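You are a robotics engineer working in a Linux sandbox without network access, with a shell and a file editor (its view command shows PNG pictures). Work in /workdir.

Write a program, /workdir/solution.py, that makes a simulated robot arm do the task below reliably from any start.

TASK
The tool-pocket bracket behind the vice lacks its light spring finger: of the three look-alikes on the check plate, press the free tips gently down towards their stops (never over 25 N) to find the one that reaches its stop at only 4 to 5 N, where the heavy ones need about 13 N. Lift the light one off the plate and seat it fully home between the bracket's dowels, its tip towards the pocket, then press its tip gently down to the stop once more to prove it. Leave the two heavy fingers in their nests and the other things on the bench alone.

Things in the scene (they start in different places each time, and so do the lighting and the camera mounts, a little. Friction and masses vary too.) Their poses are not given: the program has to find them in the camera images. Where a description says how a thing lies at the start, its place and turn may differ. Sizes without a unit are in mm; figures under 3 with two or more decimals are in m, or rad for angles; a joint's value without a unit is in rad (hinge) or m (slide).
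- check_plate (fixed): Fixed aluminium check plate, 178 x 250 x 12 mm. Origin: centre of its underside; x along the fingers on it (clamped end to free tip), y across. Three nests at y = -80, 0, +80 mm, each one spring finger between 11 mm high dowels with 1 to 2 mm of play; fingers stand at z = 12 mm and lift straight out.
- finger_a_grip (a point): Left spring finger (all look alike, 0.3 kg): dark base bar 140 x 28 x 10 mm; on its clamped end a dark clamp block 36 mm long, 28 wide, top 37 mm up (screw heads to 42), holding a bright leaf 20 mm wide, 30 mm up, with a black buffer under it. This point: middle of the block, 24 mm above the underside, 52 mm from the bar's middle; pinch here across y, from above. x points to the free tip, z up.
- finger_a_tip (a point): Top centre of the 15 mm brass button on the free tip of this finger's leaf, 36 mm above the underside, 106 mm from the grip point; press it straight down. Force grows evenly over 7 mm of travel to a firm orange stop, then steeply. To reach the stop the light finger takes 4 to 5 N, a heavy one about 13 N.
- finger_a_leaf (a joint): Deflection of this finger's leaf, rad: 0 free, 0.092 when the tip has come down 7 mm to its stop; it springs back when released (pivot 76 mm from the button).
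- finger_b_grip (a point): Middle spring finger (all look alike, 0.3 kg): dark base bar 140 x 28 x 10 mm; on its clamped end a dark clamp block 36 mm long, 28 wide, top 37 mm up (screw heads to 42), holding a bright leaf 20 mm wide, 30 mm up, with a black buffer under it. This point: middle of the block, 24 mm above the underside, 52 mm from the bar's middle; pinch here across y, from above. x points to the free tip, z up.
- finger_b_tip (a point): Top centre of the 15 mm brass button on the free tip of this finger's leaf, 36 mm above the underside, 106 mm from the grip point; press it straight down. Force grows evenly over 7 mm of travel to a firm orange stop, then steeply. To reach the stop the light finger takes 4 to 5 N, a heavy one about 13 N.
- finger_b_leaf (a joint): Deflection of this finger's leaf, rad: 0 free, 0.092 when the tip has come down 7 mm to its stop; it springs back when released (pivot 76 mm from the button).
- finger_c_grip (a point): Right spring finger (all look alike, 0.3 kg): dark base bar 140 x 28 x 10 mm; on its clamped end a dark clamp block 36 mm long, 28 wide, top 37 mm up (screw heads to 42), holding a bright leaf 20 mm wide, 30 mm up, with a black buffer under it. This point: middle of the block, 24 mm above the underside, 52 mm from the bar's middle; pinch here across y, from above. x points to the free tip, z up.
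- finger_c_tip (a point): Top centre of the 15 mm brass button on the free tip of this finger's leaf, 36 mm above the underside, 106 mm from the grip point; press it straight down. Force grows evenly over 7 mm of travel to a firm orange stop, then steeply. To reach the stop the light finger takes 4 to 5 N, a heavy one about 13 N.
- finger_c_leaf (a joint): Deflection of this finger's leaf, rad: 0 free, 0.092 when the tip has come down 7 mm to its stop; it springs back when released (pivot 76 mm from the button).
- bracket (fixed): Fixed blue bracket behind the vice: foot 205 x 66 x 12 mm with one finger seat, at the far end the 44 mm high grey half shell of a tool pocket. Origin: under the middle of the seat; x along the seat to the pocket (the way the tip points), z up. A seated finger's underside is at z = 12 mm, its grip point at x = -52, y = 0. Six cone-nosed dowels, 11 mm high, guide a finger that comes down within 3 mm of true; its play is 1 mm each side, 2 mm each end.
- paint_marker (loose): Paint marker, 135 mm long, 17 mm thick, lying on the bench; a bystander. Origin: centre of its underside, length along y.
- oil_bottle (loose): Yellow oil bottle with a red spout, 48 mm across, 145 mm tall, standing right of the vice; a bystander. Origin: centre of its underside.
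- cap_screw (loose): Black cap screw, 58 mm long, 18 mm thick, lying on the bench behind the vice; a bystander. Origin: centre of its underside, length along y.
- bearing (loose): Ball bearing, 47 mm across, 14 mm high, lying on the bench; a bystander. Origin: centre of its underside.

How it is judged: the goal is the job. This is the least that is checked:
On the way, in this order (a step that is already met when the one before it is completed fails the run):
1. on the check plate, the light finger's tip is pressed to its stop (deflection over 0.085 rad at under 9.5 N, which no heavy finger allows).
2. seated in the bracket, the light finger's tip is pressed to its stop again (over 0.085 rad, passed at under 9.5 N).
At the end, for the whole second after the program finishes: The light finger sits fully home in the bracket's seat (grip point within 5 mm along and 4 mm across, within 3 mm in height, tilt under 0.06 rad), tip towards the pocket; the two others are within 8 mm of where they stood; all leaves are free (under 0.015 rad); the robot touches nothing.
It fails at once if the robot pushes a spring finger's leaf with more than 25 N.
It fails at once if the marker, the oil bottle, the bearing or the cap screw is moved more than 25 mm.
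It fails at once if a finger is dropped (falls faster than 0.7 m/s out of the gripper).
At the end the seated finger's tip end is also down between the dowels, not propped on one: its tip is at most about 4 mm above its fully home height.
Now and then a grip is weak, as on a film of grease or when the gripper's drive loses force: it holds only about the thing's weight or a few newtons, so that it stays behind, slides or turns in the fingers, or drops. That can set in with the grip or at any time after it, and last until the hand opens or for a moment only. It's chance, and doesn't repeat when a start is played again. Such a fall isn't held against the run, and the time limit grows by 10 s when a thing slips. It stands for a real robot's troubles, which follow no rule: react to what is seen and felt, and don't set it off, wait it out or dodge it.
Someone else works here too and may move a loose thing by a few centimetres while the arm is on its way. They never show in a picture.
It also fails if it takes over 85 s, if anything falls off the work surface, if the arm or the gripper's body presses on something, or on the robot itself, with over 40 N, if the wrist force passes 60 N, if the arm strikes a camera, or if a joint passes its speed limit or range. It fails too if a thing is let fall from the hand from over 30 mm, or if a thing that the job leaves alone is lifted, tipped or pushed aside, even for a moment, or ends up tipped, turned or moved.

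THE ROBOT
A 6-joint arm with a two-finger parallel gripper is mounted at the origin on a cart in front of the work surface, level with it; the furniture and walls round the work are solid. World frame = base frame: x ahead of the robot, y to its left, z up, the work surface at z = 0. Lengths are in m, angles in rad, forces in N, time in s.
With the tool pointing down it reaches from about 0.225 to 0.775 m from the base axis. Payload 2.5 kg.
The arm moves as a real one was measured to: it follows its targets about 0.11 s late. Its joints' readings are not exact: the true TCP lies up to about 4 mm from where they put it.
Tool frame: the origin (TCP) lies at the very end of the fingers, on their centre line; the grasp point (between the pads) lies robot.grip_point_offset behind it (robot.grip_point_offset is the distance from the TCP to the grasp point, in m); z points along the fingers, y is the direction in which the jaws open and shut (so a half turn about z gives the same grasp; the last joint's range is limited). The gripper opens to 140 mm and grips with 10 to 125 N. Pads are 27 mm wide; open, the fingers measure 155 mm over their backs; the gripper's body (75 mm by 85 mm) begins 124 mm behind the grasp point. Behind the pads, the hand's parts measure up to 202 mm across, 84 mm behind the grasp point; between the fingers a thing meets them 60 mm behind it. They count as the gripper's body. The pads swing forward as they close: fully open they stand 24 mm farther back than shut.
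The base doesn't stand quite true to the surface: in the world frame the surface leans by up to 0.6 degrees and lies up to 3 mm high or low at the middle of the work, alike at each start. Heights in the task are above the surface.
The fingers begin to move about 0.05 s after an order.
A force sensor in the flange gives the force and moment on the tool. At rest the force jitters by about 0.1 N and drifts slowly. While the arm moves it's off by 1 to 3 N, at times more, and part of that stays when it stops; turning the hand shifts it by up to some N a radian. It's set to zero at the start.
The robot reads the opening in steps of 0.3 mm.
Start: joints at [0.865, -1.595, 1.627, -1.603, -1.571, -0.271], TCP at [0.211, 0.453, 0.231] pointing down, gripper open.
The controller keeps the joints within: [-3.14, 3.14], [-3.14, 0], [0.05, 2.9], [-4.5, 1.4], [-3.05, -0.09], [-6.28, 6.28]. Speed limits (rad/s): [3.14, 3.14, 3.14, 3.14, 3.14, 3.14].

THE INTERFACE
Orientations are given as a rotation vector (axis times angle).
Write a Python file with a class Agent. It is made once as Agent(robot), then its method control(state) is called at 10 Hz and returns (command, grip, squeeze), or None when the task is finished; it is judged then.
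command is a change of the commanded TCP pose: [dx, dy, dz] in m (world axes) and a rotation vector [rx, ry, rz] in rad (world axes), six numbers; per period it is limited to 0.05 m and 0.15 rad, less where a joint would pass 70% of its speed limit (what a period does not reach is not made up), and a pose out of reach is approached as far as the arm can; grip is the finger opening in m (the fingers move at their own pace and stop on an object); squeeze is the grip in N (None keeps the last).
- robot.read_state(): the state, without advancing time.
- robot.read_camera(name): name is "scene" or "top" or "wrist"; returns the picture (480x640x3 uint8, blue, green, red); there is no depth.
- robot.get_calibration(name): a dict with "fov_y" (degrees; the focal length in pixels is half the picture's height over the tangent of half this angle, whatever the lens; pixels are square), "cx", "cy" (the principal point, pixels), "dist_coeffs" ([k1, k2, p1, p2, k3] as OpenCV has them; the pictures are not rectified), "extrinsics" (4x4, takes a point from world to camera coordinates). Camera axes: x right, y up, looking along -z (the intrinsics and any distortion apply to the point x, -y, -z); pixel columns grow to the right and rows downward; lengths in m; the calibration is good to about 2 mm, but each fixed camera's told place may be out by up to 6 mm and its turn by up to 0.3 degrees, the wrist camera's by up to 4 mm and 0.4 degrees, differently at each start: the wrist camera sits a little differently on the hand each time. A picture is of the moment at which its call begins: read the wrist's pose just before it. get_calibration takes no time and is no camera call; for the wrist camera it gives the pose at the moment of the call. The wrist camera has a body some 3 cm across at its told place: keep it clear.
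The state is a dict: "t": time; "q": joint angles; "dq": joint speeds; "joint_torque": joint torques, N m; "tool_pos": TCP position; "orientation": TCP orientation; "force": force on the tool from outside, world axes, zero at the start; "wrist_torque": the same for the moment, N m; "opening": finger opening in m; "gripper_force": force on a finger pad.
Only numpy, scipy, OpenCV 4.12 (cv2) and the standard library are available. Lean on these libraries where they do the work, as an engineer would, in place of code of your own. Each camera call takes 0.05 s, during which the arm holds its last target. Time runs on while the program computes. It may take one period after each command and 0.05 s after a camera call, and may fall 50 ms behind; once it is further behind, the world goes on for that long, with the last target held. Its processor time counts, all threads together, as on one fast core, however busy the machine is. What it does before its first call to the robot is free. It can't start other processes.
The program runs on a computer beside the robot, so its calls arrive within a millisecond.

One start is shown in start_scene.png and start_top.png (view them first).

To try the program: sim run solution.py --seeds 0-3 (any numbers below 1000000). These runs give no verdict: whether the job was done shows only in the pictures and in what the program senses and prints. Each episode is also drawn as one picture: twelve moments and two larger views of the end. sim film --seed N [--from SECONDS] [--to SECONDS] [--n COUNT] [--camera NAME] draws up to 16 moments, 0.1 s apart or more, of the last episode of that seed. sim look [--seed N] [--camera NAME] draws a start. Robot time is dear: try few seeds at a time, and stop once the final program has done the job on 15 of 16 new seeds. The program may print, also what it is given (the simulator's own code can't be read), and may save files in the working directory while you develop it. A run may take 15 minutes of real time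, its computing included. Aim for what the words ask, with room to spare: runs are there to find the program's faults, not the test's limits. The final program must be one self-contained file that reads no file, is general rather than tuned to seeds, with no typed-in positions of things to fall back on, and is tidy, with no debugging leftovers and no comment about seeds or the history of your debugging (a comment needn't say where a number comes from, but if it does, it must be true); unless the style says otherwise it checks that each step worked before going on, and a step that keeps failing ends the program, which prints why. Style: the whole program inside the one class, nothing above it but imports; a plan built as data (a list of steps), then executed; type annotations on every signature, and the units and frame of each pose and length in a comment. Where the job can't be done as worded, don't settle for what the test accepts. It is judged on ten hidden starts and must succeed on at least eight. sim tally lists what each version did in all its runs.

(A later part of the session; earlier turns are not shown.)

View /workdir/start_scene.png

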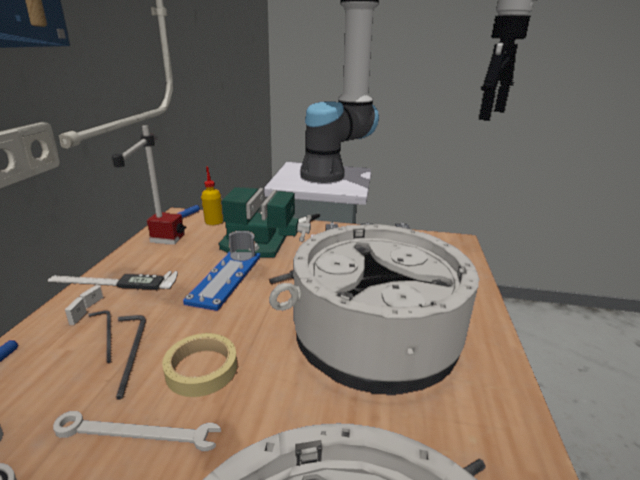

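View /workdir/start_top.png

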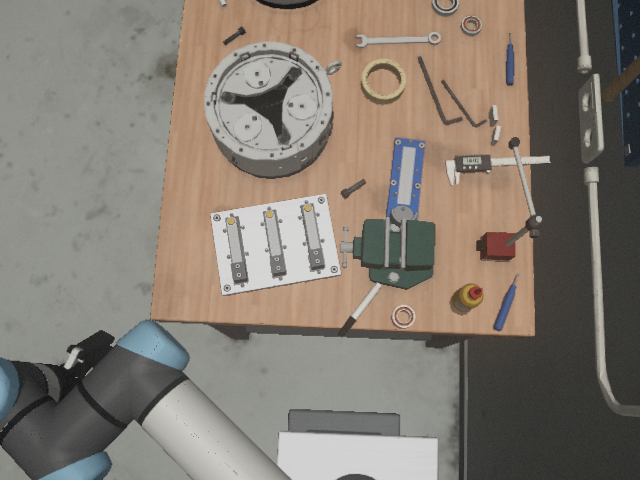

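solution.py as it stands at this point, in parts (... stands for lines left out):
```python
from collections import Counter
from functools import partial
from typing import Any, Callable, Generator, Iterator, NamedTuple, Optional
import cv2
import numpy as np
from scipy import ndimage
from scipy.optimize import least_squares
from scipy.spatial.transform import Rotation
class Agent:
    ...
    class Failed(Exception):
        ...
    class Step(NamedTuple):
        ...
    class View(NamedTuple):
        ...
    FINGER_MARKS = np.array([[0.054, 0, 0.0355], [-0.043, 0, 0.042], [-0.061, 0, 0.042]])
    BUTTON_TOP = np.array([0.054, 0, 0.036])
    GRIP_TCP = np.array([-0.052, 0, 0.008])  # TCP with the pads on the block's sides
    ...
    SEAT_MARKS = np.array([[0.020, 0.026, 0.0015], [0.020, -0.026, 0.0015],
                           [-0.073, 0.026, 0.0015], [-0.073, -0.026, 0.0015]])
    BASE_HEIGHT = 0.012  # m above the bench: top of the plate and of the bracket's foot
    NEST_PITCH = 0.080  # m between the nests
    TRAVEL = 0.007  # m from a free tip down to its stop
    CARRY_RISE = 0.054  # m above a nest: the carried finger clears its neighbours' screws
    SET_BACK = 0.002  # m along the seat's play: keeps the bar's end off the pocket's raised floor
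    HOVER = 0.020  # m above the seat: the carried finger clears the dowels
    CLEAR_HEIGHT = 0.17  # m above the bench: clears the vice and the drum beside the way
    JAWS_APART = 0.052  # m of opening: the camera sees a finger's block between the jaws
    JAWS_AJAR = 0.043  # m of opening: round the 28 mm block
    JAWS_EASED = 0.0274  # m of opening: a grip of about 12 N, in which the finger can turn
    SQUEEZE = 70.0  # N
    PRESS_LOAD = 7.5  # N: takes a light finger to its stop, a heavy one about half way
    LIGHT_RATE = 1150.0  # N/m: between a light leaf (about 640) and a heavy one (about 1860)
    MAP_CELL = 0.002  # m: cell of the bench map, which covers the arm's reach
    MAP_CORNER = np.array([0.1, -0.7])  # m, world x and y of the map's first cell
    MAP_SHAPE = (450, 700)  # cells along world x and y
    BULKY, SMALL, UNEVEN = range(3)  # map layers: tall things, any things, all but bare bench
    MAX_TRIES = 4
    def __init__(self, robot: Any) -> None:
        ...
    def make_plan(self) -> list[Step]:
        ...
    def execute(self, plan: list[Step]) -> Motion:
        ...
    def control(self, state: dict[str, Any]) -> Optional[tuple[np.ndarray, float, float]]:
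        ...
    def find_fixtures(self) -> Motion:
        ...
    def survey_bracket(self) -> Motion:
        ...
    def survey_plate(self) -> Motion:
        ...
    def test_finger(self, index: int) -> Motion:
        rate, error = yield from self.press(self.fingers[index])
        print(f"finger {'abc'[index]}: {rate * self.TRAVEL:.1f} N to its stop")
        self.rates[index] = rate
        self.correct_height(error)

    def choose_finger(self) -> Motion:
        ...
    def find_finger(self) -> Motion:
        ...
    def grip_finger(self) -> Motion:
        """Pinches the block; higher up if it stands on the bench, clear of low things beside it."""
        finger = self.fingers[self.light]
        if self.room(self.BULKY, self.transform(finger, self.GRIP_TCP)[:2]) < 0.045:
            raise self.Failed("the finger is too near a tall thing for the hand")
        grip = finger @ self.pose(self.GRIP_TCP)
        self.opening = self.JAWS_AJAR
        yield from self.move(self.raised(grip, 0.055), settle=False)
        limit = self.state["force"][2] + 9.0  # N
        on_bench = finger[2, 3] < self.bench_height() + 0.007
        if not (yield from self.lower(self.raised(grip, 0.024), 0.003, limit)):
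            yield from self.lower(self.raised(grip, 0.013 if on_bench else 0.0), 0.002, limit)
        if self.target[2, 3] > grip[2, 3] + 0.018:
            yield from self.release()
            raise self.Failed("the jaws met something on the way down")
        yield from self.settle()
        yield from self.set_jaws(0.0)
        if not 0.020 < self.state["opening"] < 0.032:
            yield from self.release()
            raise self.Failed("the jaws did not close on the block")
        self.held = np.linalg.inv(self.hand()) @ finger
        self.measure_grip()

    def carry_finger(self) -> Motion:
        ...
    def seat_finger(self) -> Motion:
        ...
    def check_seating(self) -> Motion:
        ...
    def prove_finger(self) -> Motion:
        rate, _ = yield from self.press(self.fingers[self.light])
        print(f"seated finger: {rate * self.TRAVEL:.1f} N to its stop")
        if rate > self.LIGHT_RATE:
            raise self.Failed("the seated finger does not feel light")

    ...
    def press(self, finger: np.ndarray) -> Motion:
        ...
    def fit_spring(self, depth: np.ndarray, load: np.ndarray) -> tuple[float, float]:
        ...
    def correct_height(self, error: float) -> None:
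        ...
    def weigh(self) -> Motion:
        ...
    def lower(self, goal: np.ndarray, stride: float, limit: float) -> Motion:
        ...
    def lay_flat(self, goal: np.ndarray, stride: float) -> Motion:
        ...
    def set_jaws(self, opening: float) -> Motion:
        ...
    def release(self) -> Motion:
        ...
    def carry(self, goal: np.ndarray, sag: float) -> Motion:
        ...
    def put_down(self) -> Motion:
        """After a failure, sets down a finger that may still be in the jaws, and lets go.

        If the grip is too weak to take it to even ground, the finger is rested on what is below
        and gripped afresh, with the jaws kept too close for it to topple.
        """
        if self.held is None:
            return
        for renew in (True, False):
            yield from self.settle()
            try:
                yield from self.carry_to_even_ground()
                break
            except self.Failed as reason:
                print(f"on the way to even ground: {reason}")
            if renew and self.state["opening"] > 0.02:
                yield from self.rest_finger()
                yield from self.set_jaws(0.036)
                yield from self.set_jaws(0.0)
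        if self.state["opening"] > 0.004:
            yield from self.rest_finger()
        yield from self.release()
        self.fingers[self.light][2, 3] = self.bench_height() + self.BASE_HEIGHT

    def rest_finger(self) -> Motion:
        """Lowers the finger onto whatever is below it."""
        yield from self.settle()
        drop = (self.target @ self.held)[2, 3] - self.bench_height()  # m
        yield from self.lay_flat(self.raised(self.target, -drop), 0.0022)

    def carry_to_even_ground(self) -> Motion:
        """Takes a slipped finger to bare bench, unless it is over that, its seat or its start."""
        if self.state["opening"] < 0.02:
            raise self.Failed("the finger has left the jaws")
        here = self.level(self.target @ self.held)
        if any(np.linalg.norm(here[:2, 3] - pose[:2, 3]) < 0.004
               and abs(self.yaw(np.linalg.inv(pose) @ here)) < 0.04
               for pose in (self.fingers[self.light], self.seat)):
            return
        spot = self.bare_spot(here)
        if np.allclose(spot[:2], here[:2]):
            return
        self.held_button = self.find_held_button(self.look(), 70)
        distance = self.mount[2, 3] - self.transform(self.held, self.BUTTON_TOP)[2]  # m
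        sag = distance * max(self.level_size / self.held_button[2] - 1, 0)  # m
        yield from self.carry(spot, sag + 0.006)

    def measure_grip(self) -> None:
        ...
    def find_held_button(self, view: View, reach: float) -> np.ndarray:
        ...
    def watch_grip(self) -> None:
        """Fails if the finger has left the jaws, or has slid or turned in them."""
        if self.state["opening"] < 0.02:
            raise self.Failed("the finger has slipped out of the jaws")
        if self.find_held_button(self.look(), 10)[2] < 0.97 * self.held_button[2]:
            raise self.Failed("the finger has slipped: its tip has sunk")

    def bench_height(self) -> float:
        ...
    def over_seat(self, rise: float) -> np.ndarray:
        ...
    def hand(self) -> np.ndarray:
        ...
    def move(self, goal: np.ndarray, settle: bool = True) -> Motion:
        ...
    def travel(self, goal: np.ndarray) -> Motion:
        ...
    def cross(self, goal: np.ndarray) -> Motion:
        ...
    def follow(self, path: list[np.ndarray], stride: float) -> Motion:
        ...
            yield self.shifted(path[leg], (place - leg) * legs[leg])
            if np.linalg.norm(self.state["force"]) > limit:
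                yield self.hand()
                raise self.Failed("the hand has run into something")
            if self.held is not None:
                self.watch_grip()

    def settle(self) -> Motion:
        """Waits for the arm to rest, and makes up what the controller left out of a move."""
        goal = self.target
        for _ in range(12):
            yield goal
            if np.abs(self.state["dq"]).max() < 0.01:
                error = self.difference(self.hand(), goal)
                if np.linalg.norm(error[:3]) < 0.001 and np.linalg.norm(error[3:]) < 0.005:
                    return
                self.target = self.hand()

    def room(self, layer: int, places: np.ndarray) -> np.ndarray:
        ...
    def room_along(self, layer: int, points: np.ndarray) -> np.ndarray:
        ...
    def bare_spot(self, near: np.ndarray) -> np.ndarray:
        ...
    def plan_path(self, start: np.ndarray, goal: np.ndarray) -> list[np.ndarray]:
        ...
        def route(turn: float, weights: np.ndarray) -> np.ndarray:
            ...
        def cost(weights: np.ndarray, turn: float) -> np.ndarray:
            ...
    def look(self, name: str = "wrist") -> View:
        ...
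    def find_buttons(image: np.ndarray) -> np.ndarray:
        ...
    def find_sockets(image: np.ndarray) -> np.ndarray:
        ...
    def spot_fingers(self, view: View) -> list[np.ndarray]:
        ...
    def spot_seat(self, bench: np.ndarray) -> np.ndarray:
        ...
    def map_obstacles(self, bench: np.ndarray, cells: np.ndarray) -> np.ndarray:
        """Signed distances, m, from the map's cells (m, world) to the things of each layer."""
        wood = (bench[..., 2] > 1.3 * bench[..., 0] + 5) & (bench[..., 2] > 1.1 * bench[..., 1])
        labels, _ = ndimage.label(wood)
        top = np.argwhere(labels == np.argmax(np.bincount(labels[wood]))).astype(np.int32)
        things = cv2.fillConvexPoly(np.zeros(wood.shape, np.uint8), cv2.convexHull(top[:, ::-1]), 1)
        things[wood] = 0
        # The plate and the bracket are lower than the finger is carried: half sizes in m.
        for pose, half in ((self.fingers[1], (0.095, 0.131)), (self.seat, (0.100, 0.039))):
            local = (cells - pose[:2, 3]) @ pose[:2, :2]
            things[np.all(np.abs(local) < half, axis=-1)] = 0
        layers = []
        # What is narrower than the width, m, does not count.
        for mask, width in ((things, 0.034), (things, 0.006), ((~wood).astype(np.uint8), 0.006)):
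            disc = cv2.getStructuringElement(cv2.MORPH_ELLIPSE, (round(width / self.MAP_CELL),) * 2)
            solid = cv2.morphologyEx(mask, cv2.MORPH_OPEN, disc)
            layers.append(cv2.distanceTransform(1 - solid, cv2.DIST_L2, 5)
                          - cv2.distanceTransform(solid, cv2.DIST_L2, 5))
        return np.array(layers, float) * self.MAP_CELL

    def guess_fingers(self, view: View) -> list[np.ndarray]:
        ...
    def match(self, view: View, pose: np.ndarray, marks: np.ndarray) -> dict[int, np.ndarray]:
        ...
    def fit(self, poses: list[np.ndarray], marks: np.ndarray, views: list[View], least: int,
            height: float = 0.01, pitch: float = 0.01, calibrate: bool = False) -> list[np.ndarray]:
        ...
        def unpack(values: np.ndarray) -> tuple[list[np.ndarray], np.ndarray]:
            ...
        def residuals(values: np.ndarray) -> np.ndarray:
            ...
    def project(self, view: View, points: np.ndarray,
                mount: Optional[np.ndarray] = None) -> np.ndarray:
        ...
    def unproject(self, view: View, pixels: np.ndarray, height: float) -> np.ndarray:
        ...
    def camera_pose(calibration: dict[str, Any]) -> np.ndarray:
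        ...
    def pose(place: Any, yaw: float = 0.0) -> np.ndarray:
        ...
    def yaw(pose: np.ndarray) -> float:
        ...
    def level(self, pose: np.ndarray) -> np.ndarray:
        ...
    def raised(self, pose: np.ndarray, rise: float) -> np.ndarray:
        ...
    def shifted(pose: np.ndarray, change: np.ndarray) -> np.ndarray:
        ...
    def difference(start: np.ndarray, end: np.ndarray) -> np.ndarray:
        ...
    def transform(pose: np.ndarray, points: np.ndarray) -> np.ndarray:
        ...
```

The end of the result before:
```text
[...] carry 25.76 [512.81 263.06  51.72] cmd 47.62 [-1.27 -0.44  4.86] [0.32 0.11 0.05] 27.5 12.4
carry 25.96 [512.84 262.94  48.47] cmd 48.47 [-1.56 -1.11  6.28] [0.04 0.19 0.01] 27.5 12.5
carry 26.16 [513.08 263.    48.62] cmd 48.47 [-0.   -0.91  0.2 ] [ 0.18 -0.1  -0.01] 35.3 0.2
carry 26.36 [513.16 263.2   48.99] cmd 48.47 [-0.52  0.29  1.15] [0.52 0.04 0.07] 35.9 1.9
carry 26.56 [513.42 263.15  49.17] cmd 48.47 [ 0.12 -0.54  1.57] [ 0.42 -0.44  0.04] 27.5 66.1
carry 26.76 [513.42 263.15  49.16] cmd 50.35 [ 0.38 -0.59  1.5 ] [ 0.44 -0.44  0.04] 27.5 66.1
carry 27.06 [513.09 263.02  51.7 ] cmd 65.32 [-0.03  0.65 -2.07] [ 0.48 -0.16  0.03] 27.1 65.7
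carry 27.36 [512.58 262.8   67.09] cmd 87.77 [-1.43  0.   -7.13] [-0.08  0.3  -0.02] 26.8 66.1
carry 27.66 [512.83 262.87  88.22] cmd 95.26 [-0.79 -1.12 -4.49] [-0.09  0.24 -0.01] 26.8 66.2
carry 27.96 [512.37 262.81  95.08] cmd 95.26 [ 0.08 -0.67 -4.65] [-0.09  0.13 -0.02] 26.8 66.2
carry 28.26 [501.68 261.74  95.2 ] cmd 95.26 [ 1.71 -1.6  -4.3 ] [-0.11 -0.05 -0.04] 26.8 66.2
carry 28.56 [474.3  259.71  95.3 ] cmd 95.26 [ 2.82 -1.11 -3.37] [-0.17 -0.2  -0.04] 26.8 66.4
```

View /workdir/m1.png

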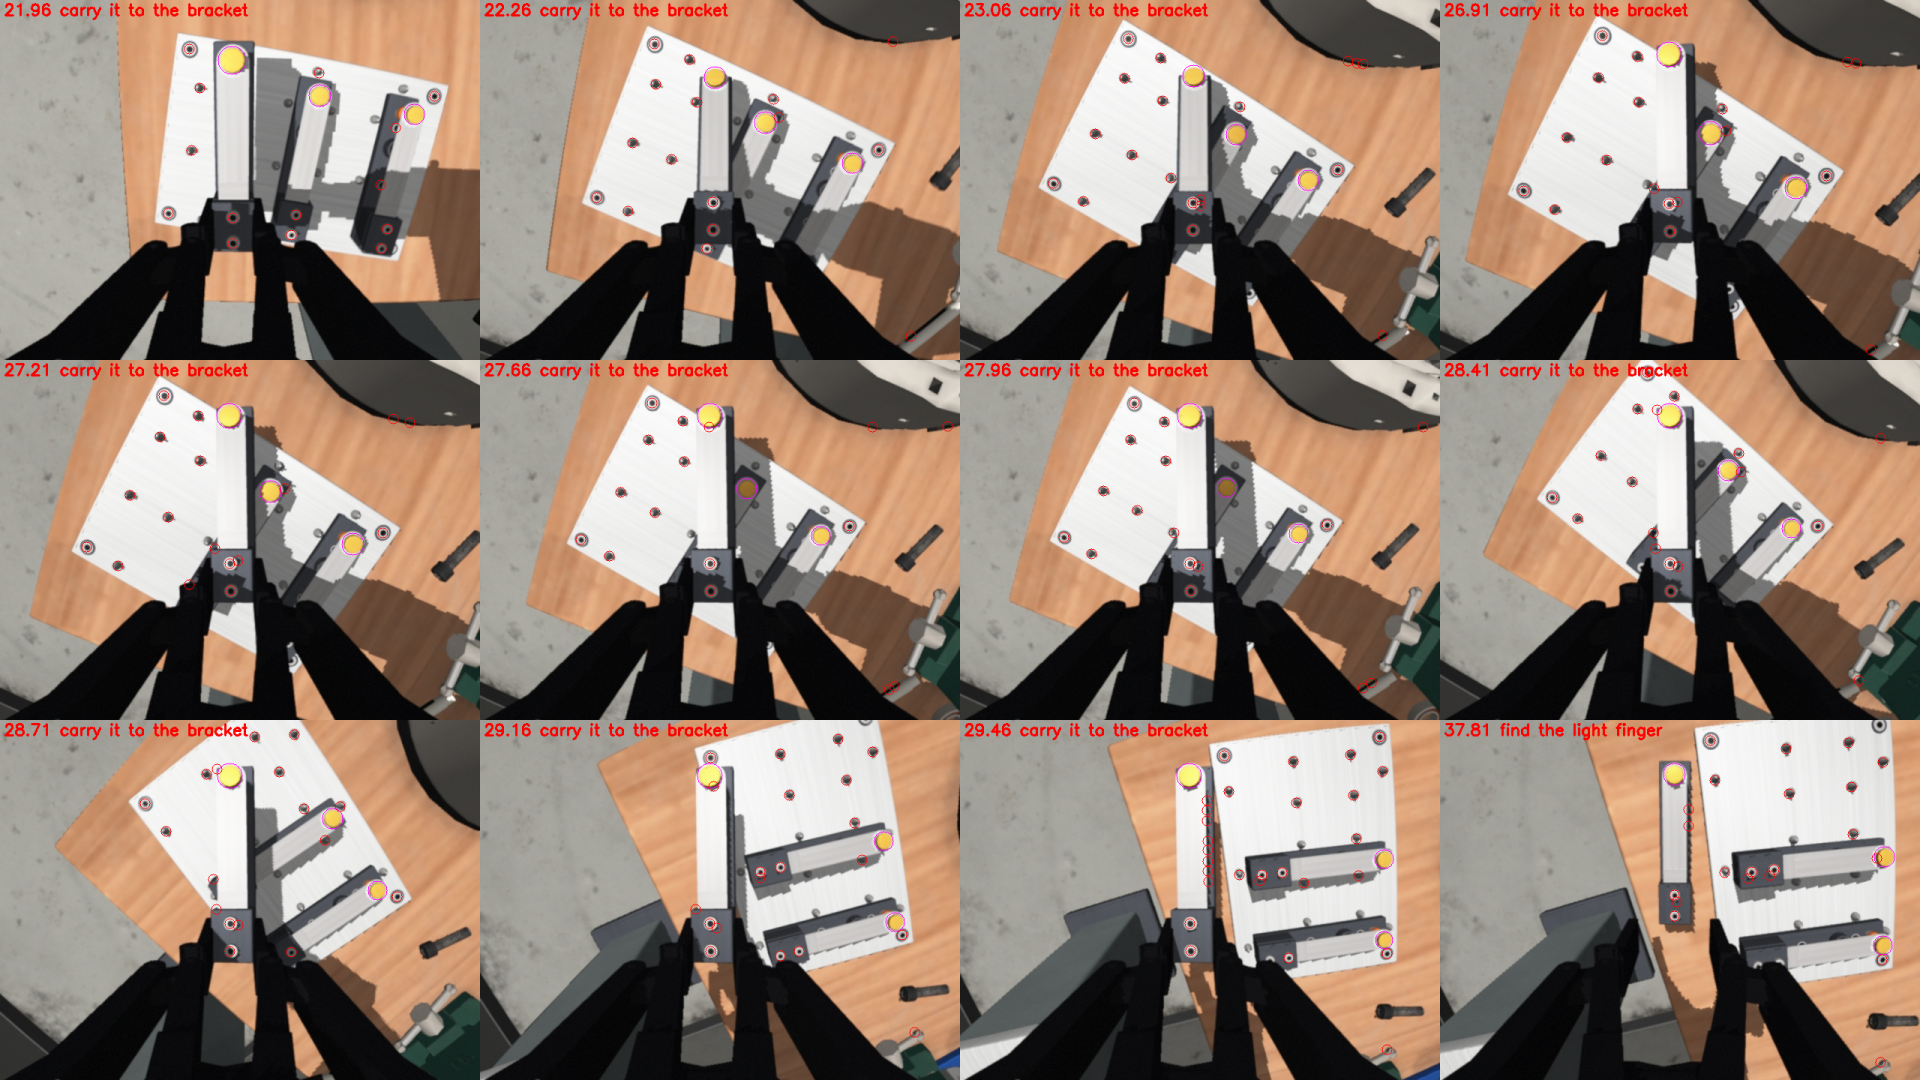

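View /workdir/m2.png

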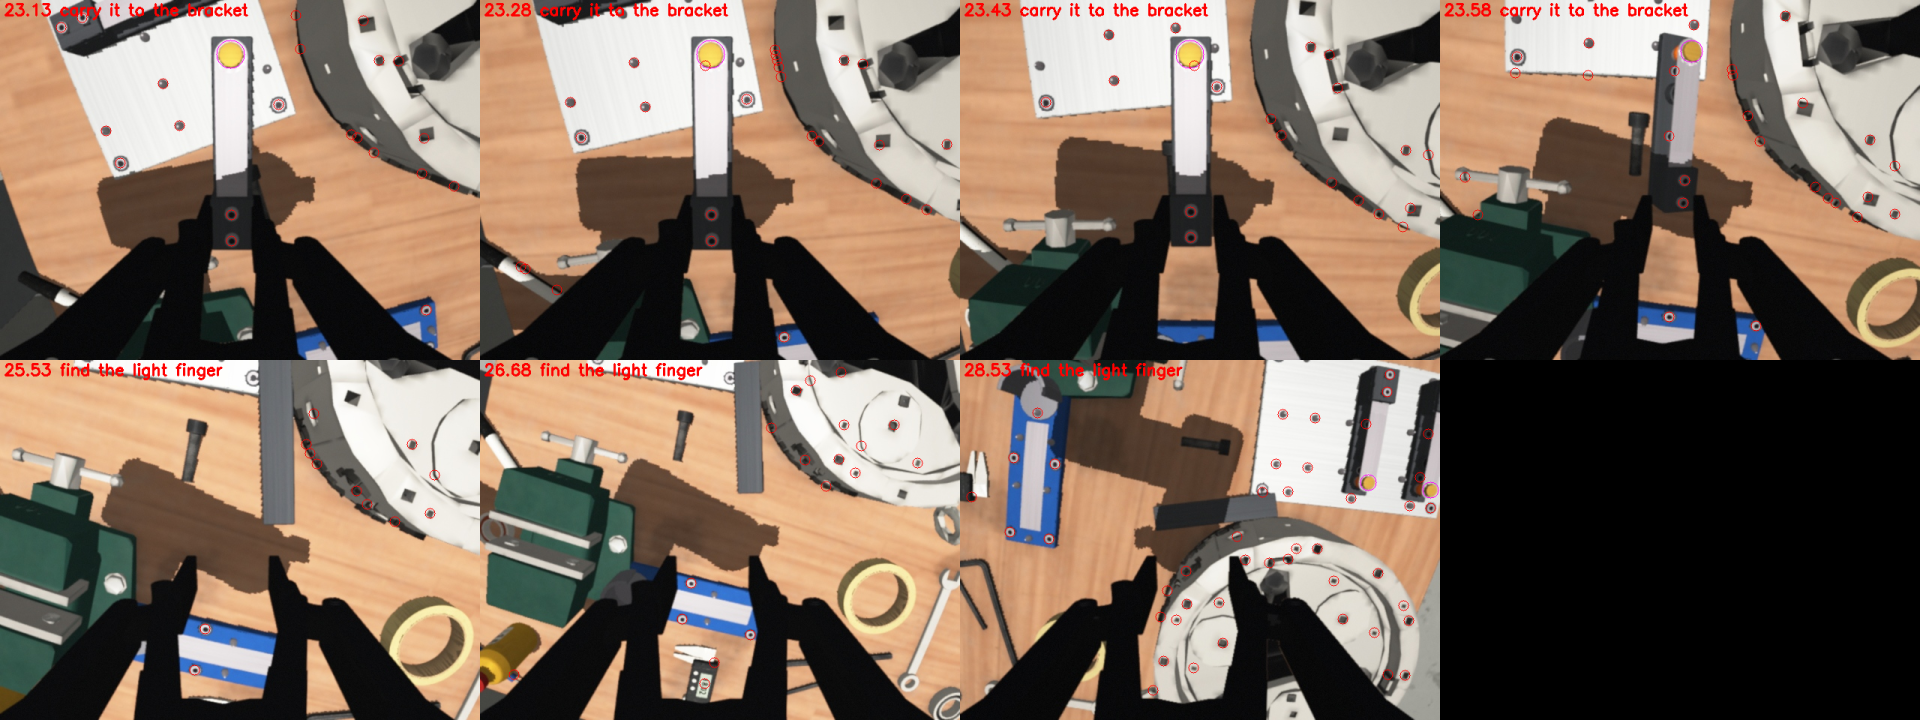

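```bash
cd /workdir; python3 - <<'E'
exec(open('ed.py').read())
block("    def settle(","    def room(",'''    def wait(self) -> Motion:
        """Holds the target until the arm is at rest."""
        for _ in range(12):
            yield self.target
            if np.abs(self.state["dq"]).max() < 0.01:
                return

    def settle(self) -> Motion:
        """Comes to rest in free air, making up what the controller left out of a move."""
        goal = self.target
        for _ in range(3):
            yield from self.wait()
            error = self.difference(self.hand(), goal)
            if np.linalg.norm(error[:3]) < 0.001 and np.linalg.norm(error[3:]) < 0.005:
                return
            self.target = self.hand()
            yield from self.follow([self.target, goal], 0.02)
        raise self.Failed("the arm does not reach its target")

''')
rep('''        yield from self.settle()
        yield from self.set_jaws(0.0)''','''        yield from self.wait()
        yield from self.set_jaws(0.0)''')
block("        for renew in (True, False):","    def rest_finger",'''        for renew in (True, False):
            yield from self.wait()
            if self.state["opening"] < 0.02:
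                break
            try:
                yield from self.carry_to_even_ground()
                break
            except self.Failed as reason:
                print(f"on the way to even ground: {reason}")
            if renew and self.state["opening"] > 0.02:
                yield from self.rest_finger()
                yield from self.set_jaws(0.036)
                yield from self.set_jaws(0.0)
        if self.state["opening"] > 0.004:
            yield from self.rest_finger()
        yield from self.release()
        self.fingers[self.light][2, 3] = self.bench_height() + self.BASE_HEIGHT

''')
rep('''below it."""
        yield from self.settle()''','''below it."""
        yield from self.wait()''')
rep('''        if self.state["opening"] < 0.02:
            raise self.Failed("the finger has left the jaws")
''','')
rep('''        things[wood] = 0
''','''        inland = cv2.erode(things, np.ones((31, 31), np.uint8)) > 0  # 30 mm from the bench's edge
        uneven = (~(wood & inland)).astype(np.uint8)
        things[wood] = 0
''')
rep("((~wood).astype(np.uint8), 0.006)","(uneven, 0.006)")
rep('''{rate * self.TRAVEL:.1f} N to its stop")
        self.rates''','''about {rate * self.TRAVEL:.1f} N to its stop")
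        self.rates''')
rep('''seated finger: {rate''','''seated finger: about {rate''')
save()
E
cat solution.py; awk 'length>100' solution.py
```

```text
from collections import Counter
from functools import partial
from typing import Any, Callable, Generator, Iterator, NamedTuple, Optional

import cv2
import numpy as np
from scipy import ndimage
from scipy.optimize import least_squares
from scipy.spatial.transform import Rotation


class Agent:
    """Finds the light spring finger by touch, seats it in the bracket and proves it.

    Lengths are in m, angles in rad, forces in N, times in s, picture coordinates in px.
    A pose is a 4x4 matrix from a body's frame to the world (= base) frame, unless noted.
      hand frame:   origin at the TCP, x as the tool's, z up (the tool frame flipped about x)
      finger frame: origin under the middle of the base bar, x to the tip, z up
      seat frame:   the finger frame of a finger that is fully home in the bracket
      camera frame: x right, y down, z along the line of sight
    Whatever takes time is a generator that yields one hand pose (world) per control period.
    """

    Motion = Generator[np.ndarray, None, Any]

    class Failed(Exception):
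        """A step's check did not pass."""

    class Step(NamedTuple):
        name: str
        action: Callable[[], Iterator[np.ndarray]]
        resume: str = ""  # the step to go back to if this one fails; itself if empty

    class View(NamedTuple):
        image: np.ndarray
        matrix: np.ndarray  # camera matrix, px
        distortion: np.ndarray
        hand: np.ndarray  # hand pose when the picture was taken, world
        fixed: Optional[np.ndarray]  # pose of a fixed camera, world; None for the wrist camera
        buttons: np.ndarray  # brass buttons: column, row, diameter, px
        sockets: np.ndarray  # hex sockets of screw heads: column, row, px

    # Finger frame, m. Marks: the button, then the sockets of the block's two screws.
    FINGER_MARKS = np.array([[0.054, 0, 0.0355], [-0.043, 0, 0.042], [-0.061, 0, 0.042]])
    BUTTON_TOP = np.array([0.054, 0, 0.036])
    GRIP_TCP = np.array([-0.052, 0, 0.008])  # TCP with the pads on the block's sides
    # Seat frame, m: the sockets of the bracket's four screws.
    SEAT_MARKS = np.array([[0.020, 0.026, 0.0015], [0.020, -0.026, 0.0015],
                           [-0.073, 0.026, 0.0015], [-0.073, -0.026, 0.0015]])
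    BASE_HEIGHT = 0.012  # m above the bench: top of the plate and of the bracket's foot
    NEST_PITCH = 0.080  # m between the nests
    TRAVEL = 0.007  # m from a free tip down to its stop
    CARRY_RISE = 0.054  # m above a nest: the carried finger clears its neighbours' screws
    SET_BACK = 0.002  # m along the seat's play: keeps the bar's end off the pocket's raised floor
    HOVER = 0.020  # m above the seat: the carried finger clears the dowels
    CLEAR_HEIGHT = 0.17  # m above the bench: clears the vice and the drum beside the way
    JAWS_APART = 0.052  # m of opening: the camera sees a finger's block between the jaws
    JAWS_AJAR = 0.043  # m of opening: round the 28 mm block
    JAWS_EASED = 0.0274  # m of opening: a grip of about 12 N, in which the finger can turn
    SQUEEZE = 70.0  # N
    PRESS_LOAD = 7.5  # N: takes a light finger to its stop, a heavy one about half way
    LIGHT_RATE = 1150.0  # N/m: between a light leaf (about 640) and a heavy one (about 1860)
    MAP_CELL = 0.002  # m: cell of the bench map, which covers the arm's reach
    MAP_CORNER = np.array([0.1, -0.7])  # m, world x and y of the map's first cell
    MAP_SHAPE = (450, 700)  # cells along world x and y
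    BULKY, SMALL, UNEVEN = range(3)  # map layers: tall things, any things, all but bare bench
    MAX_TRIES = 4

    def __init__(self, robot: Any) -> None:
        self.robot = robot
        self.state = robot.read_state()
        self.target = self.hand()  # commanded hand pose, world
        self.opening = 0.0  # commanded opening, m
        camera = self.camera_pose(robot.get_calibration("wrist"))
        self.mount = np.linalg.inv(self.hand()) @ camera  # wrist camera's pose, hand frame
        self.fingers: list[np.ndarray] = []  # poses of fingers a, b and c, world
        self.seat = np.eye(4)  # pose of the seat, world
        self.seat_views: list[Agent.View] = []  # close pictures of the empty bracket
        self.clearance = np.zeros((3, *self.MAP_SHAPE))  # m to what each map layer holds
        self.rates: dict[int, float] = {}  # spring rate of each finger, N/m
        self.height_errors: list[float] = []  # felt minus seen height of each button, m
        self.light = 0  # index of the light finger
        self.held: Optional[np.ndarray] = None  # pose of the gripped finger, hand frame
        self.held_button = np.zeros(3)  # its button in the wrist picture: column, row, size, px
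        self.level_size = 0.0  # that button's size before any slip, px
        self.run = self.execute(self.make_plan())

    # ------------------------------------------------------------------ plan

    def make_plan(self) -> list[Step]:
        find, check = "find the light finger", "check the seating"
        return [
            self.Step("find the plate and the bracket", self.find_fixtures),
            self.Step("survey the bracket", self.survey_bracket),
            self.Step("survey the plate", self.survey_plate),
            *[self.Step(f"test finger {name}", partial(self.test_finger, index))
              for index, name in enumerate("abc")],
            self.Step("choose the light finger", self.choose_finger, "test finger a"),
            self.Step(find, self.find_finger),
            self.Step("grip it", self.grip_finger, find),
            self.Step("carry it to the bracket", self.carry_finger, find),
            self.Step("seat it", self.seat_finger, check),
            self.Step(check, self.check_seating, find),
            self.Step("prove it", self.prove_finger, check),
            self.Step("withdraw and check again", self.check_seating, find),
        ]

    def execute(self, plan: list[Step]) -> Motion:
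        """Runs the steps in turn; a failed one resumes where it says, a few times at most."""
        names = [step.name for step in plan]
        failures: Counter[str] = Counter()
        index = 0
        while index < len(plan):
            step = plan[index]
            try:
                yield from step.action()
                index += 1
            except self.Failed as reason:
                failures[step.name] += 1
                print(f"{self.state['t']:.1f} s: '{step.name}' failed: {reason}")
                yield from self.put_down()
                if failures[step.name] >= self.MAX_TRIES:
                    print(f"Giving up: '{step.name}' keeps failing: {reason}")
                    return
                index = names.index(step.resume or step.name)
        print(f"Done at {self.state['t']:.1f} s: finger {'abc'[self.light]} is seated and proved")

    def control(self, state: dict[str, Any]) -> Optional[tuple[np.ndarray, float, float]]:
        self.state = state
        pose = next(self.run, None)
        if pose is None:
            return None
        command = self.difference(self.target, pose)
        self.target = pose
        return command, self.opening, self.SQUEEZE

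    # ------------------------------------------------------------------ steps

    def find_fixtures(self) -> Motion:
        """Rough poses of the fingers and the seat, and a map of the bench, from above."""
        yield self.target
        view = self.look("top")
        cells = np.moveaxis(np.indices(self.MAP_SHAPE), 0, -1) * self.MAP_CELL + self.MAP_CORNER
        pixels = self.project(view, np.insert(cells, 2, self.BASE_HEIGHT, axis=-1))
        bench = cv2.remap(view.image, pixels.astype(np.float32), None, cv2.INTER_LINEAR)
        self.fingers = self.spot_fingers(view)
        self.seat = self.spot_seat(bench.astype(np.float32))
        self.clearance = self.map_obstacles(bench.astype(np.float32), cells)

    def survey_bracket(self) -> Motion:
        """Locates the seat closely, while no finger hides it."""
        self.opening = self.JAWS_APART
        self.seat_views = []
        yield from self.cross(self.seat @ self.pose((-0.055, -0.04, 0.12)))
        self.seat_views.append(self.look())
        yield from self.move(self.seat @ self.pose((-0.065, 0, 0.06)))
        self.seat_views.append(self.look())
        self.seat, = self.fit([self.seat], self.SEAT_MARKS, self.seat_views, least=5)

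    def survey_plate(self) -> Motion:
        """Locates the fingers closely and, by turning the hand, the camera on its mount."""
        yield from self.cross(self.fingers[1] @ self.pose((-0.02, -0.06, 0.11), 1.3))
        views = [self.look()]
        for place in ((-0.07, -0.03, 0.07), (-0.07, 0.05, 0.12)):  # m, middle finger's frame
            yield from self.move(self.fingers[1] @ self.pose(place))
            views.append(self.look())
        self.fingers = self.fit(self.fingers, self.FINGER_MARKS, views, least=5, calibrate=True)

    def test_finger(self, index: int) -> Motion:
        rate, error = yield from self.press(self.fingers[index])
        print(f"finger {'abc'[index]}: about {rate * self.TRAVEL:.1f} N to its stop")
        self.rates[index] = rate
        self.correct_height(error)

    def choose_finger(self) -> Motion:
        light = [index for index, rate in self.rates.items() if rate < self.LIGHT_RATE]
        if len(light) != 1:
            raise self.Failed(f"{len(light)} fingers feel light")
        self.light = light[0]
        self.seat, = self.fit([self.seat], self.SEAT_MARKS, self.seat_views, least=5)
        yield self.target

    def find_finger(self) -> Motion:
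        """Locates the light finger, in its nest or wherever a slip has left it."""
        self.opening = self.JAWS_APART
        last = self.level(self.fingers[self.light])
        others = np.delete(self.fingers, self.light, axis=0)[:, :3, 3]
        # TCP in the frame of the finger as last known, m, and the hand's turn from it, rad
        for place, turn in (((-0.07, 0, 0.08), 0.0), ((-0.09, 0, 0.16), 0.0),
                            ((0, -0.06, 0.16), 1.5), ((0, 0.06, 0.16), -1.5)):
            yield from self.travel(last @ self.pose(place, turn))
            first = self.look()
            guesses = [guess for guess in self.guess_fingers(first)
                       if np.linalg.norm(others - guess[:3, 3], axis=1).min() > 0.02]
            if guesses:
                break
        else:
            raise self.Failed("the finger is not to be seen standing on its base")
        guess = min(guesses, key=lambda pose: np.linalg.norm(pose[:3, 3] - last[:3, 3]))
        aside = max((guess @ self.pose((-0.065, side, 0.10)) for side in (-0.035, 0.035)),
                    key=lambda pose: self.room(self.BULKY, pose[:2, 3]))
        views = [first]
        for pose in (aside, guess @ self.pose((-0.065, 0, 0.075))):
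            yield from self.travel(pose)
            views.append(self.look())
        self.fingers[self.light], = self.fit([guess], self.FINGER_MARKS, views, least=6, pitch=0.2)

    def grip_finger(self) -> Motion:
        """Pinches the block; higher up if it stands on the bench, clear of low things beside it."""
        finger = self.fingers[self.light]
        if self.room(self.BULKY, self.transform(finger, self.GRIP_TCP)[:2]) < 0.045:
            raise self.Failed("the finger is too near a tall thing for the hand")
        grip = finger @ self.pose(self.GRIP_TCP)
        self.opening = self.JAWS_AJAR
        yield from self.move(self.raised(grip, 0.055), settle=False)
        limit = self.state["force"][2] + 9.0  # N
        on_bench = finger[2, 3] < self.bench_height() + 0.007
        if not (yield from self.lower(self.raised(grip, 0.024), 0.003, limit)):
            yield from self.lower(self.raised(grip, 0.013 if on_bench else 0.0), 0.002, limit)
        if self.target[2, 3] > grip[2, 3] + 0.018:
            yield from self.release()
            raise self.Failed("the jaws met something on the way down")
        yield from self.wait()
        yield from self.set_jaws(0.0)
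        if not 0.020 < self.state["opening"] < 0.032:
            yield from self.release()
            raise self.Failed("the jaws did not close on the block")
        self.held = np.linalg.inv(self.hand()) @ finger
        self.measure_grip()

    def carry_finger(self) -> Motion:
        yield from self.carry(self.seat, 0.0)

    def seat_finger(self) -> Motion:
        """Lines the finger up with the seat and lowers it until it bears on it."""
        yield from self.move(self.over_seat(self.HOVER))
        self.measure_grip()
        yield from self.move(self.over_seat(self.HOVER - 0.004))
        yield from self.lay_flat(self.over_seat(-0.003), 0.0012)
        gap = (self.hand() @ self.held)[2, 3] - self.seat[2, 3]  # m above the seat
        if gap > 0.005:
            raise self.Failed(f"the finger stopped {gap * 1000:.1f} mm above the seat")
        yield from self.release()

    def check_seating(self) -> Motion:
        """Backs off and sees whether the finger lies level between the dowels."""
        self.opening = self.JAWS_APART
        views = []
        for place in ((-0.068, 0.05, 0.08), (-0.068, -0.035, 0.075)):  # m, seat frame
            yield from self.move(self.seat @ self.pose(place))
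            views.append(self.look())
        self.seat, = self.fit([self.seat], self.SEAT_MARKS, views, least=3)
        finger, = self.fit([self.seat], self.FINGER_MARKS, views, least=4, pitch=0.2)
        self.fingers[self.light] = finger
        ends = np.array([self.GRIP_TCP, self.BUTTON_TOP])
        offsets = self.transform(np.linalg.inv(self.seat) @ finger, ends) - ends  # m, seat frame
        if np.any(np.abs(offsets) > (0.004, 0.003, 0.0045)):
            raise self.Failed(f"block and tip are off by {np.round(offsets * 1000, 1).tolist()} mm")

    def prove_finger(self) -> Motion:
        rate, _ = yield from self.press(self.fingers[self.light])
        print(f"seated finger: about {rate * self.TRAVEL:.1f} N to its stop")
        if rate > self.LIGHT_RATE:
            raise self.Failed("the seated finger does not feel light")

    # ------------------------------------------------------------------ touch and grip

    def press(self, finger: np.ndarray) -> Motion:
        """Presses the tip of the finger at a pose (world) with the shut jaws.

        Returns the leaf's spring rate, N/m, and how far above the seen height it was felt, m.
        """
        self.opening = 0.0
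        top = self.level(finger @ self.pose(self.BUTTON_TOP))
        above = top @ self.pose((0, 0, 0.018))
        yield from self.move(above, settle=False)
        yield from self.move(top @ self.pose((0, 0, 0.005 if self.height_errors else 0.008)))
        zero = yield from self.weigh()
        depths, loads = [], []  # m below the seen top; N
        while True:
            depths.append(top[2, 3] - self.state["tool_pos"][2])
            loads.append(self.state["force"][2] - zero)
            if loads[-1] > self.PRESS_LOAD or depths[-1] > self.TRAVEL + 0.008:
< truncated lines 284-577 >
...elf.room_along(self.BULKY, points).min(axis=1)
        if room.min() < min(0.025, room[0] - 0.004, room[-1] - 0.004):
            height = self.CLEAR_HEIGHT
        return [self.pose((x, y, height), yaw) for x, y, yaw in points]

    # ------------------------------------------------------------------ vision

    def look(self, name: str = "wrist") -> View:
        self.state = self.robot.read_state()
        told = self.robot.get_calibration(name)
        image = self.robot.read_camera(name)
        focal = image.shape[0] / 2 / np.tan(np.radians(told["fov_y"]) / 2)
        matrix = np.array([[focal, 0, told["cx"]], [0, focal, told["cy"]], [0, 0, 1]])
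        fixed = None if name == "wrist" else self.camera_pose(told)
        return self.View(image, matrix, np.asarray(told["dist_coeffs"], float), self.hand(), fixed,
                         self.find_buttons(image), self.find_sockets(image))

    @staticmethod
    def find_buttons(image: np.ndarray) -> np.ndarray:
        """Round brass blobs: column, row and diameter, px."""
        blue, green, red = cv2.split(image.astype(np.float32))
        yellow = (green - blue) / (red + 15)
        brass = ((yellow > 0.22) & (green - blue > 1.15 * (red - green))
                 & (red > 0.85 * green) & (red > 50))
        _, labels, stats, centres = cv2.connectedComponentsWithStats(brass.astype(np.uint8))
        found = []
        for label in np.flatnonzero((stats[:, 4] > 12) & (stats[:, 4] < 1500)):
            left, top, width, height, area = stats[label]
            box = np.s_[top:top + height, left:left + width]
            if (area > 0.62 * width * height and 0.7 < width / height < 1.4
                    and yellow[box][labels[box] == label].max() > 0.27):
                found.append([*centres[label], 2 * np.sqrt(area / np.pi)])
        return np.reshape(found, (-1, 3))

    @staticmethod
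    def find_sockets(image: np.ndarray) -> np.ndarray:
        """Dark dots inside a bright ring: column and row, px."""
        shade = np.log(cv2.GaussianBlur(image[..., 1].astype(np.float32), (0, 0), 0.6) + 8)
        contrast = np.zeros_like(shade)
        for radius in (3.5, 4.5, 5.5, 7.0):  # px
            ring = np.zeros((17, 17), np.uint8)
            spots = 8 + 8j + radius * np.exp(1j * np.arange(16) * np.pi / 8)
            ring[np.rint(spots.imag).astype(int), np.rint(spots.real).astype(int)] = 1
            contrast = np.maximum(contrast, cv2.erode(shade, ring) - shade)
        peaks = (contrast > 0.4) & (contrast == cv2.dilate(contrast, np.ones((11, 11), np.uint8)))
        found = []
        for row, column in np.argwhere(peaks[7:-7, 7:-7]) + 7:
            depth = contrast[row, column]
            patch = shade[row - 7:row + 8, column - 7:column + 8]
            weight = np.clip(shade[row, column] + 0.75 * depth - patch, 0, 0.35 * depth)
            _, labels = cv2.connectedComponents((weight > 0).astype(np.uint8), connectivity=4)
            moments = cv2.moments(weight * (labels == labels[7, 7]))
            found.append([column - 7 + moments["m10"] / moments["m00"],
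                          row - 7 + moments["m01"] / moments["m00"]])
        return np.reshape(found, (-1, 2))

    def spot_fingers(self, view: View) -> list[np.ndarray]:
        """Rough poses (world) of fingers a, b and c, from their row of buttons."""
        tips = self.unproject(view, view.buttons[:, :2], self.BASE_HEIGHT + self.BUTTON_TOP[2])
        for left in tips:
            for right in tips:
                across = left - right
                if (abs(np.linalg.norm(across) - 2 * self.NEST_PITCH) > 0.008
                        or np.linalg.norm(tips - (left + right) / 2, axis=1).min() > 0.005):
                    continue
                middle = self.pose((left + right) / 2, np.arctan2(-across[0], across[1]))
                middle = middle @ self.pose(-self.BUTTON_TOP)
                # Only the right way round does the bright plate show between the nests.
                between = np.array([[x, y, 0] for x in (-0.05, -0.02, 0.01) for y in (-0.04, 0.04)])
                column, row = self.project(view, self.transform(middle, between)).T.astype(int)
                colours = view.image[row.clip(0, 479), column.clip(0, 639)].astype(float)
                if np.median(colours.min(axis=1) / (colours.max(axis=1) + 1)) > 0.78:
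                    return [middle @ self.pose((0, side * self.NEST_PITCH, 0)) for side in (1, 0, -1)]
        raise self.Failed("no row of three brass buttons is in view")

    def spot_seat(self, bench: np.ndarray) -> np.ndarray:
        """Rough pose (world) of the seat, from its bright strip within the blue foot."""
        blue = (bench[..., 0] - bench[..., 2]) / (bench[..., 0] + 15) > 0.25
        closed = cv2.morphologyEx(blue.astype(np.uint8), cv2.MORPH_CLOSE, np.ones((3, 3), np.uint8))
        holes = ndimage.binary_opening(ndimage.binary_fill_holes(closed) & ~blue, np.ones((7, 7)))
        labels, count = ndimage.label(holes)
        for label in range(1, count + 1):
            strip = np.argwhere(labels == label) * self.MAP_CELL + self.MAP_CORNER
            variances, axes = np.linalg.eigh(np.cov(strip.T))
            if np.abs(np.sqrt(12 * variances) - (0.028, 0.130)).max() > 0.012:
                continue
            centre, along = strip.mean(axis=0), axes[:, 1]
            # Beyond the strip lies the pocket's grey floor at one end, bare wood at the other.
            warmth = []
            for sign in (1, -1):
                spots = centre + sign * np.outer((0.088, 0.092, 0.096), along)
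                colour = bench[tuple(((spots - self.MAP_CORNER) / self.MAP_CELL).astype(int).T)]
                warmth.append(np.mean(colour[:, 2] / (colour[:, 0] + 15)))
            along = along if warmth[0] < warmth[1] else -along
            return self.pose((*centre, self.BASE_HEIGHT), np.arctan2(along[1], along[0]))
        raise self.Failed("the blue bracket is not in view")

    def map_obstacles(self, bench: np.ndarray, cells: np.ndarray) -> np.ndarray:
        """Signed distances, m, from the map's cells (m, world) to the things of each layer."""
        wood = (bench[..., 2] > 1.3 * bench[..., 0] + 5) & (bench[..., 2] > 1.1 * bench[..., 1])
        labels, _ = ndimage.label(wood)
        top = np.argwhere(labels == np.argmax(np.bincount(labels[wood]))).astype(np.int32)
        things = cv2.fillConvexPoly(np.zeros(wood.shape, np.uint8), cv2.convexHull(top[:, ::-1]), 1)
        inland = cv2.erode(things, np.ones((31, 31), np.uint8)) > 0  # 30 mm from the bench's edge
        uneven = (~(wood & inland)).astype(np.uint8)
        things[wood] = 0
        # The plate and the bracket are lower than the finger is carried: half sizes in m.
        for pose, half in ((self.fingers[1], (0.095, 0.131)), (self.seat, (0.100, 0.039))):
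            local = (cells - pose[:2, 3]) @ pose[:2, :2]
            things[np.all(np.abs(local) < half, axis=-1)] = 0
        layers = []
        # What is narrower than the width, m, does not count.
        for mask, width in ((things, 0.034), (things, 0.006), (uneven, 0.006)):
            disc = cv2.getStructuringElement(cv2.MORPH_ELLIPSE, (round(width / self.MAP_CELL),) * 2)
            solid = cv2.morphologyEx(mask, cv2.MORPH_OPEN, disc)
            layers.append(cv2.distanceTransform(1 - solid, cv2.DIST_L2, 5)
                          - cv2.distanceTransform(solid, cv2.DIST_L2, 5))
        return np.array(layers, float) * self.MAP_CELL

    def guess_fingers(self, view: View) -> list[np.ndarray]:
        """Rough poses (world) of all upright fingers: a button in line with two sockets."""
        button, near, far = self.FINGER_MARKS
        eye = (view.hand @ self.mount)[:3, 3]
        tips = self.unproject(view, view.buttons[:, :2], button[2])
        screws = self.unproject(view, view.sockets, near[2])
        guesses = []
        for tip in tips:
            for screw in screws:
                line = (tip - screw) * (1, 1, 0)
                scale = (button[0] - near[0]) / np.linalg.norm(line)  # under 1 if it stands high
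                second = screw - line * (near[0] - far[0]) / (button[0] - near[0])
                if 0.7 < scale < 1.15 and np.linalg.norm(screws - second, axis=1).min() < 0.003:
                    at_tip = self.pose(eye + scale * (tip - eye), np.arctan2(line[1], line[0]))
                    guesses.append(at_tip @ self.pose(-button))
        return guesses

    def match(self, view: View, pose: np.ndarray, marks: np.ndarray) -> dict[int, np.ndarray]:
        """Pixels of a body's marks, by index, given its rough pose (world)."""
        expected = self.project(view, self.transform(pose, marks))
        offsets = [(view.buttons[:, :2] if marks is self.FINGER_MARKS and index == 0
                    else view.sockets) - pixel for index, pixel in enumerate(expected)]
        best: dict[int, np.ndarray] = {}
        for shift in sorted(np.vstack(offsets), key=np.linalg.norm):
            if np.linalg.norm(shift) > 45:
                break
            pairs = {}
            for index, offset in enumerate(offsets):
                misses = np.linalg.norm(offset - shift, axis=1)
                if len(misses) and misses.min() < 8:
                    pairs[index] = expected[index] + offset[misses.argmin()]
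            if len(pairs) > max(len(best), 1):
                best = pairs
        return best

    def fit(self, poses: list[np.ndarray], marks: np.ndarray, views: list[View], least: int,
            height: float = 0.01, pitch: float = 0.01, calibrate: bool = False) -> list[np.ndarray]:
        """Refines the poses (world) of like bodies, each from at least so many marks seen.

        height, m, and pitch, rad, say how far these may differ from the poses given.
        With calibrate, the wrist camera's mount is refined too.
        """
        sightings = [(body, view, found) for body, pose in enumerate(poses) for view in views
                     if (found := self.match(view, pose, marks))]
        for body in range(len(poses)):
            if sum(len(found) for seen, _, found in sightings if seen == body) < least:
                raise self.Failed("too few buttons and screws are in view")
        spread = np.tile([0.02, 0.02, height, 0.005, pitch, 0.1], len(poses))  # m, rad, body frame
        if calibrate:
            spread = np.append(spread, [0.003, 0.003, 0.002, 0.004, 0.004, 0.004])  # hand frame

        def unpack(values: np.ndarray) -> tuple[list[np.ndarray], np.ndarray]:
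            changes = (values * spread).reshape(-1, 6)
            return ([pose @ self.shifted(np.eye(4), change) for pose, change in zip(poses, changes)],
                    self.shifted(self.mount, changes[-1]) if calibrate else self.mount)

        def residuals(values: np.ndarray) -> np.ndarray:
            bodies, mount = unpack(values)
            errors = [self.project(view, self.transform(bodies[body], marks[list(found)]), mount)
                      - list(found.values()) for body, view, found in sightings]
            return np.concatenate([values, np.vstack(errors).ravel() / 0.3])  # 0.3 px of noise

        result = least_squares(residuals, np.zeros(len(spread)), loss="soft_l1", f_scale=2.0,
                               ftol=1e-4, max_nfev=25)
        error = 0.3 * np.sqrt(np.mean(result.fun[len(spread):] ** 2))  # px
        if error > 1.5:
            raise self.Failed(f"what is seen does not fit the part's shape ({error:.1f} px)")
        poses, self.mount = unpack(result.x)
        return poses

    def project(self, view: View, points: np.ndarray,
                mount: Optional[np.ndarray] = None) -> np.ndarray:
        """Pixels of points (m, world), optionally for a trial mount (hand frame)."""
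        camera = view.fixed
        if camera is None:
            camera = view.hand @ (self.mount if mount is None else mount)
        local = self.transform(np.linalg.inv(camera), points).reshape(-1, 3)
        pixels, _ = cv2.projectPoints(local, np.zeros(3), np.zeros(3), view.matrix, view.distortion)
        return pixels.reshape(*points.shape[:-1], 2)

    def unproject(self, view: View, pixels: np.ndarray, height: float) -> np.ndarray:
        """Points (m, world) where the rays through pixels reach a height (m, world)."""
        if not len(pixels):
            return np.empty((0, 3))
        camera = view.hand @ self.mount if view.fixed is None else view.fixed
        flat = cv2.undistortPoints(pixels[:, None].copy(), view.matrix, view.distortion)[:, 0]
        rays = np.insert(flat, 2, 1, axis=1) @ camera[:3, :3].T
        return camera[:3, 3] + rays * (height - camera[2, 3]) / rays[:, 2:]

    # ------------------------------------------------------------------ geometry

    @staticmethod
    def camera_pose(calibration: dict[str, Any]) -> np.ndarray:
        """A camera's told pose, world."""
        return np.linalg.inv(calibration["extrinsics"]) @ np.diag([1.0, -1.0, -1.0, 1.0])

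    @staticmethod
    def pose(place: Any, yaw: float = 0.0) -> np.ndarray:
        """Pose at a place, m, turned by a yaw, rad, about z of the place's frame."""
        pose = np.eye(4)
        pose[:2, :2] = [[np.cos(yaw), -np.sin(yaw)], [np.sin(yaw), np.cos(yaw)]]
        pose[:3, 3] = place
        return pose

    @staticmethod
    def yaw(pose: np.ndarray) -> float:
        """Heading of a pose's x axis, rad."""
        return float(np.arctan2(pose[1, 0], pose[0, 0]))

    def level(self, pose: np.ndarray) -> np.ndarray:
        """A pose (world) without its tilt."""
        return self.pose(pose[:3, 3], self.yaw(pose))

    def raised(self, pose: np.ndarray, rise: float) -> np.ndarray:
        """A pose moved by a rise, m, along z of the frame it is given in."""
        return self.pose((0, 0, rise)) @ pose

    @staticmethod
    def shifted(pose: np.ndarray, change: np.ndarray) -> np.ndarray:
        """A pose moved (m) and turned (rotation vector, rad) on the axes it is given in."""
        result = pose.copy()
        result[:3, 3] += change[:3]
        result[:3, :3] = cv2.Rodrigues(change[3:])[0] @ pose[:3, :3]
        return result

    @staticmethod
    def difference(start: np.ndarray, end: np.ndarray) -> np.ndarray:
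        """The change (m, rad, world axes) that shifts one pose to another."""
        turn = Rotation.from_matrix(end[:3, :3] @ start[:3, :3].T).as_rotvec()
        return np.concatenate([end[:3, 3] - start[:3, 3], turn])

    @staticmethod
    def transform(pose: np.ndarray, points: np.ndarray) -> np.ndarray:
        """Points, m, taken from a body's frame to the frame its pose is given in."""
        return points @ pose[:3, :3].T + pose[:3, 3]
        return self.room(layer, points[:, None, :2] + heading * np.linspace(-0.07, 0.07, 8)[:, None])
                    return [middle @ self.pose((0, side * self.NEST_PITCH, 0)) for side in (1, 0, -1)]
            return ([pose @ self.shifted(np.eye(4), change) for pose, change in zip(poses, changes)],
```

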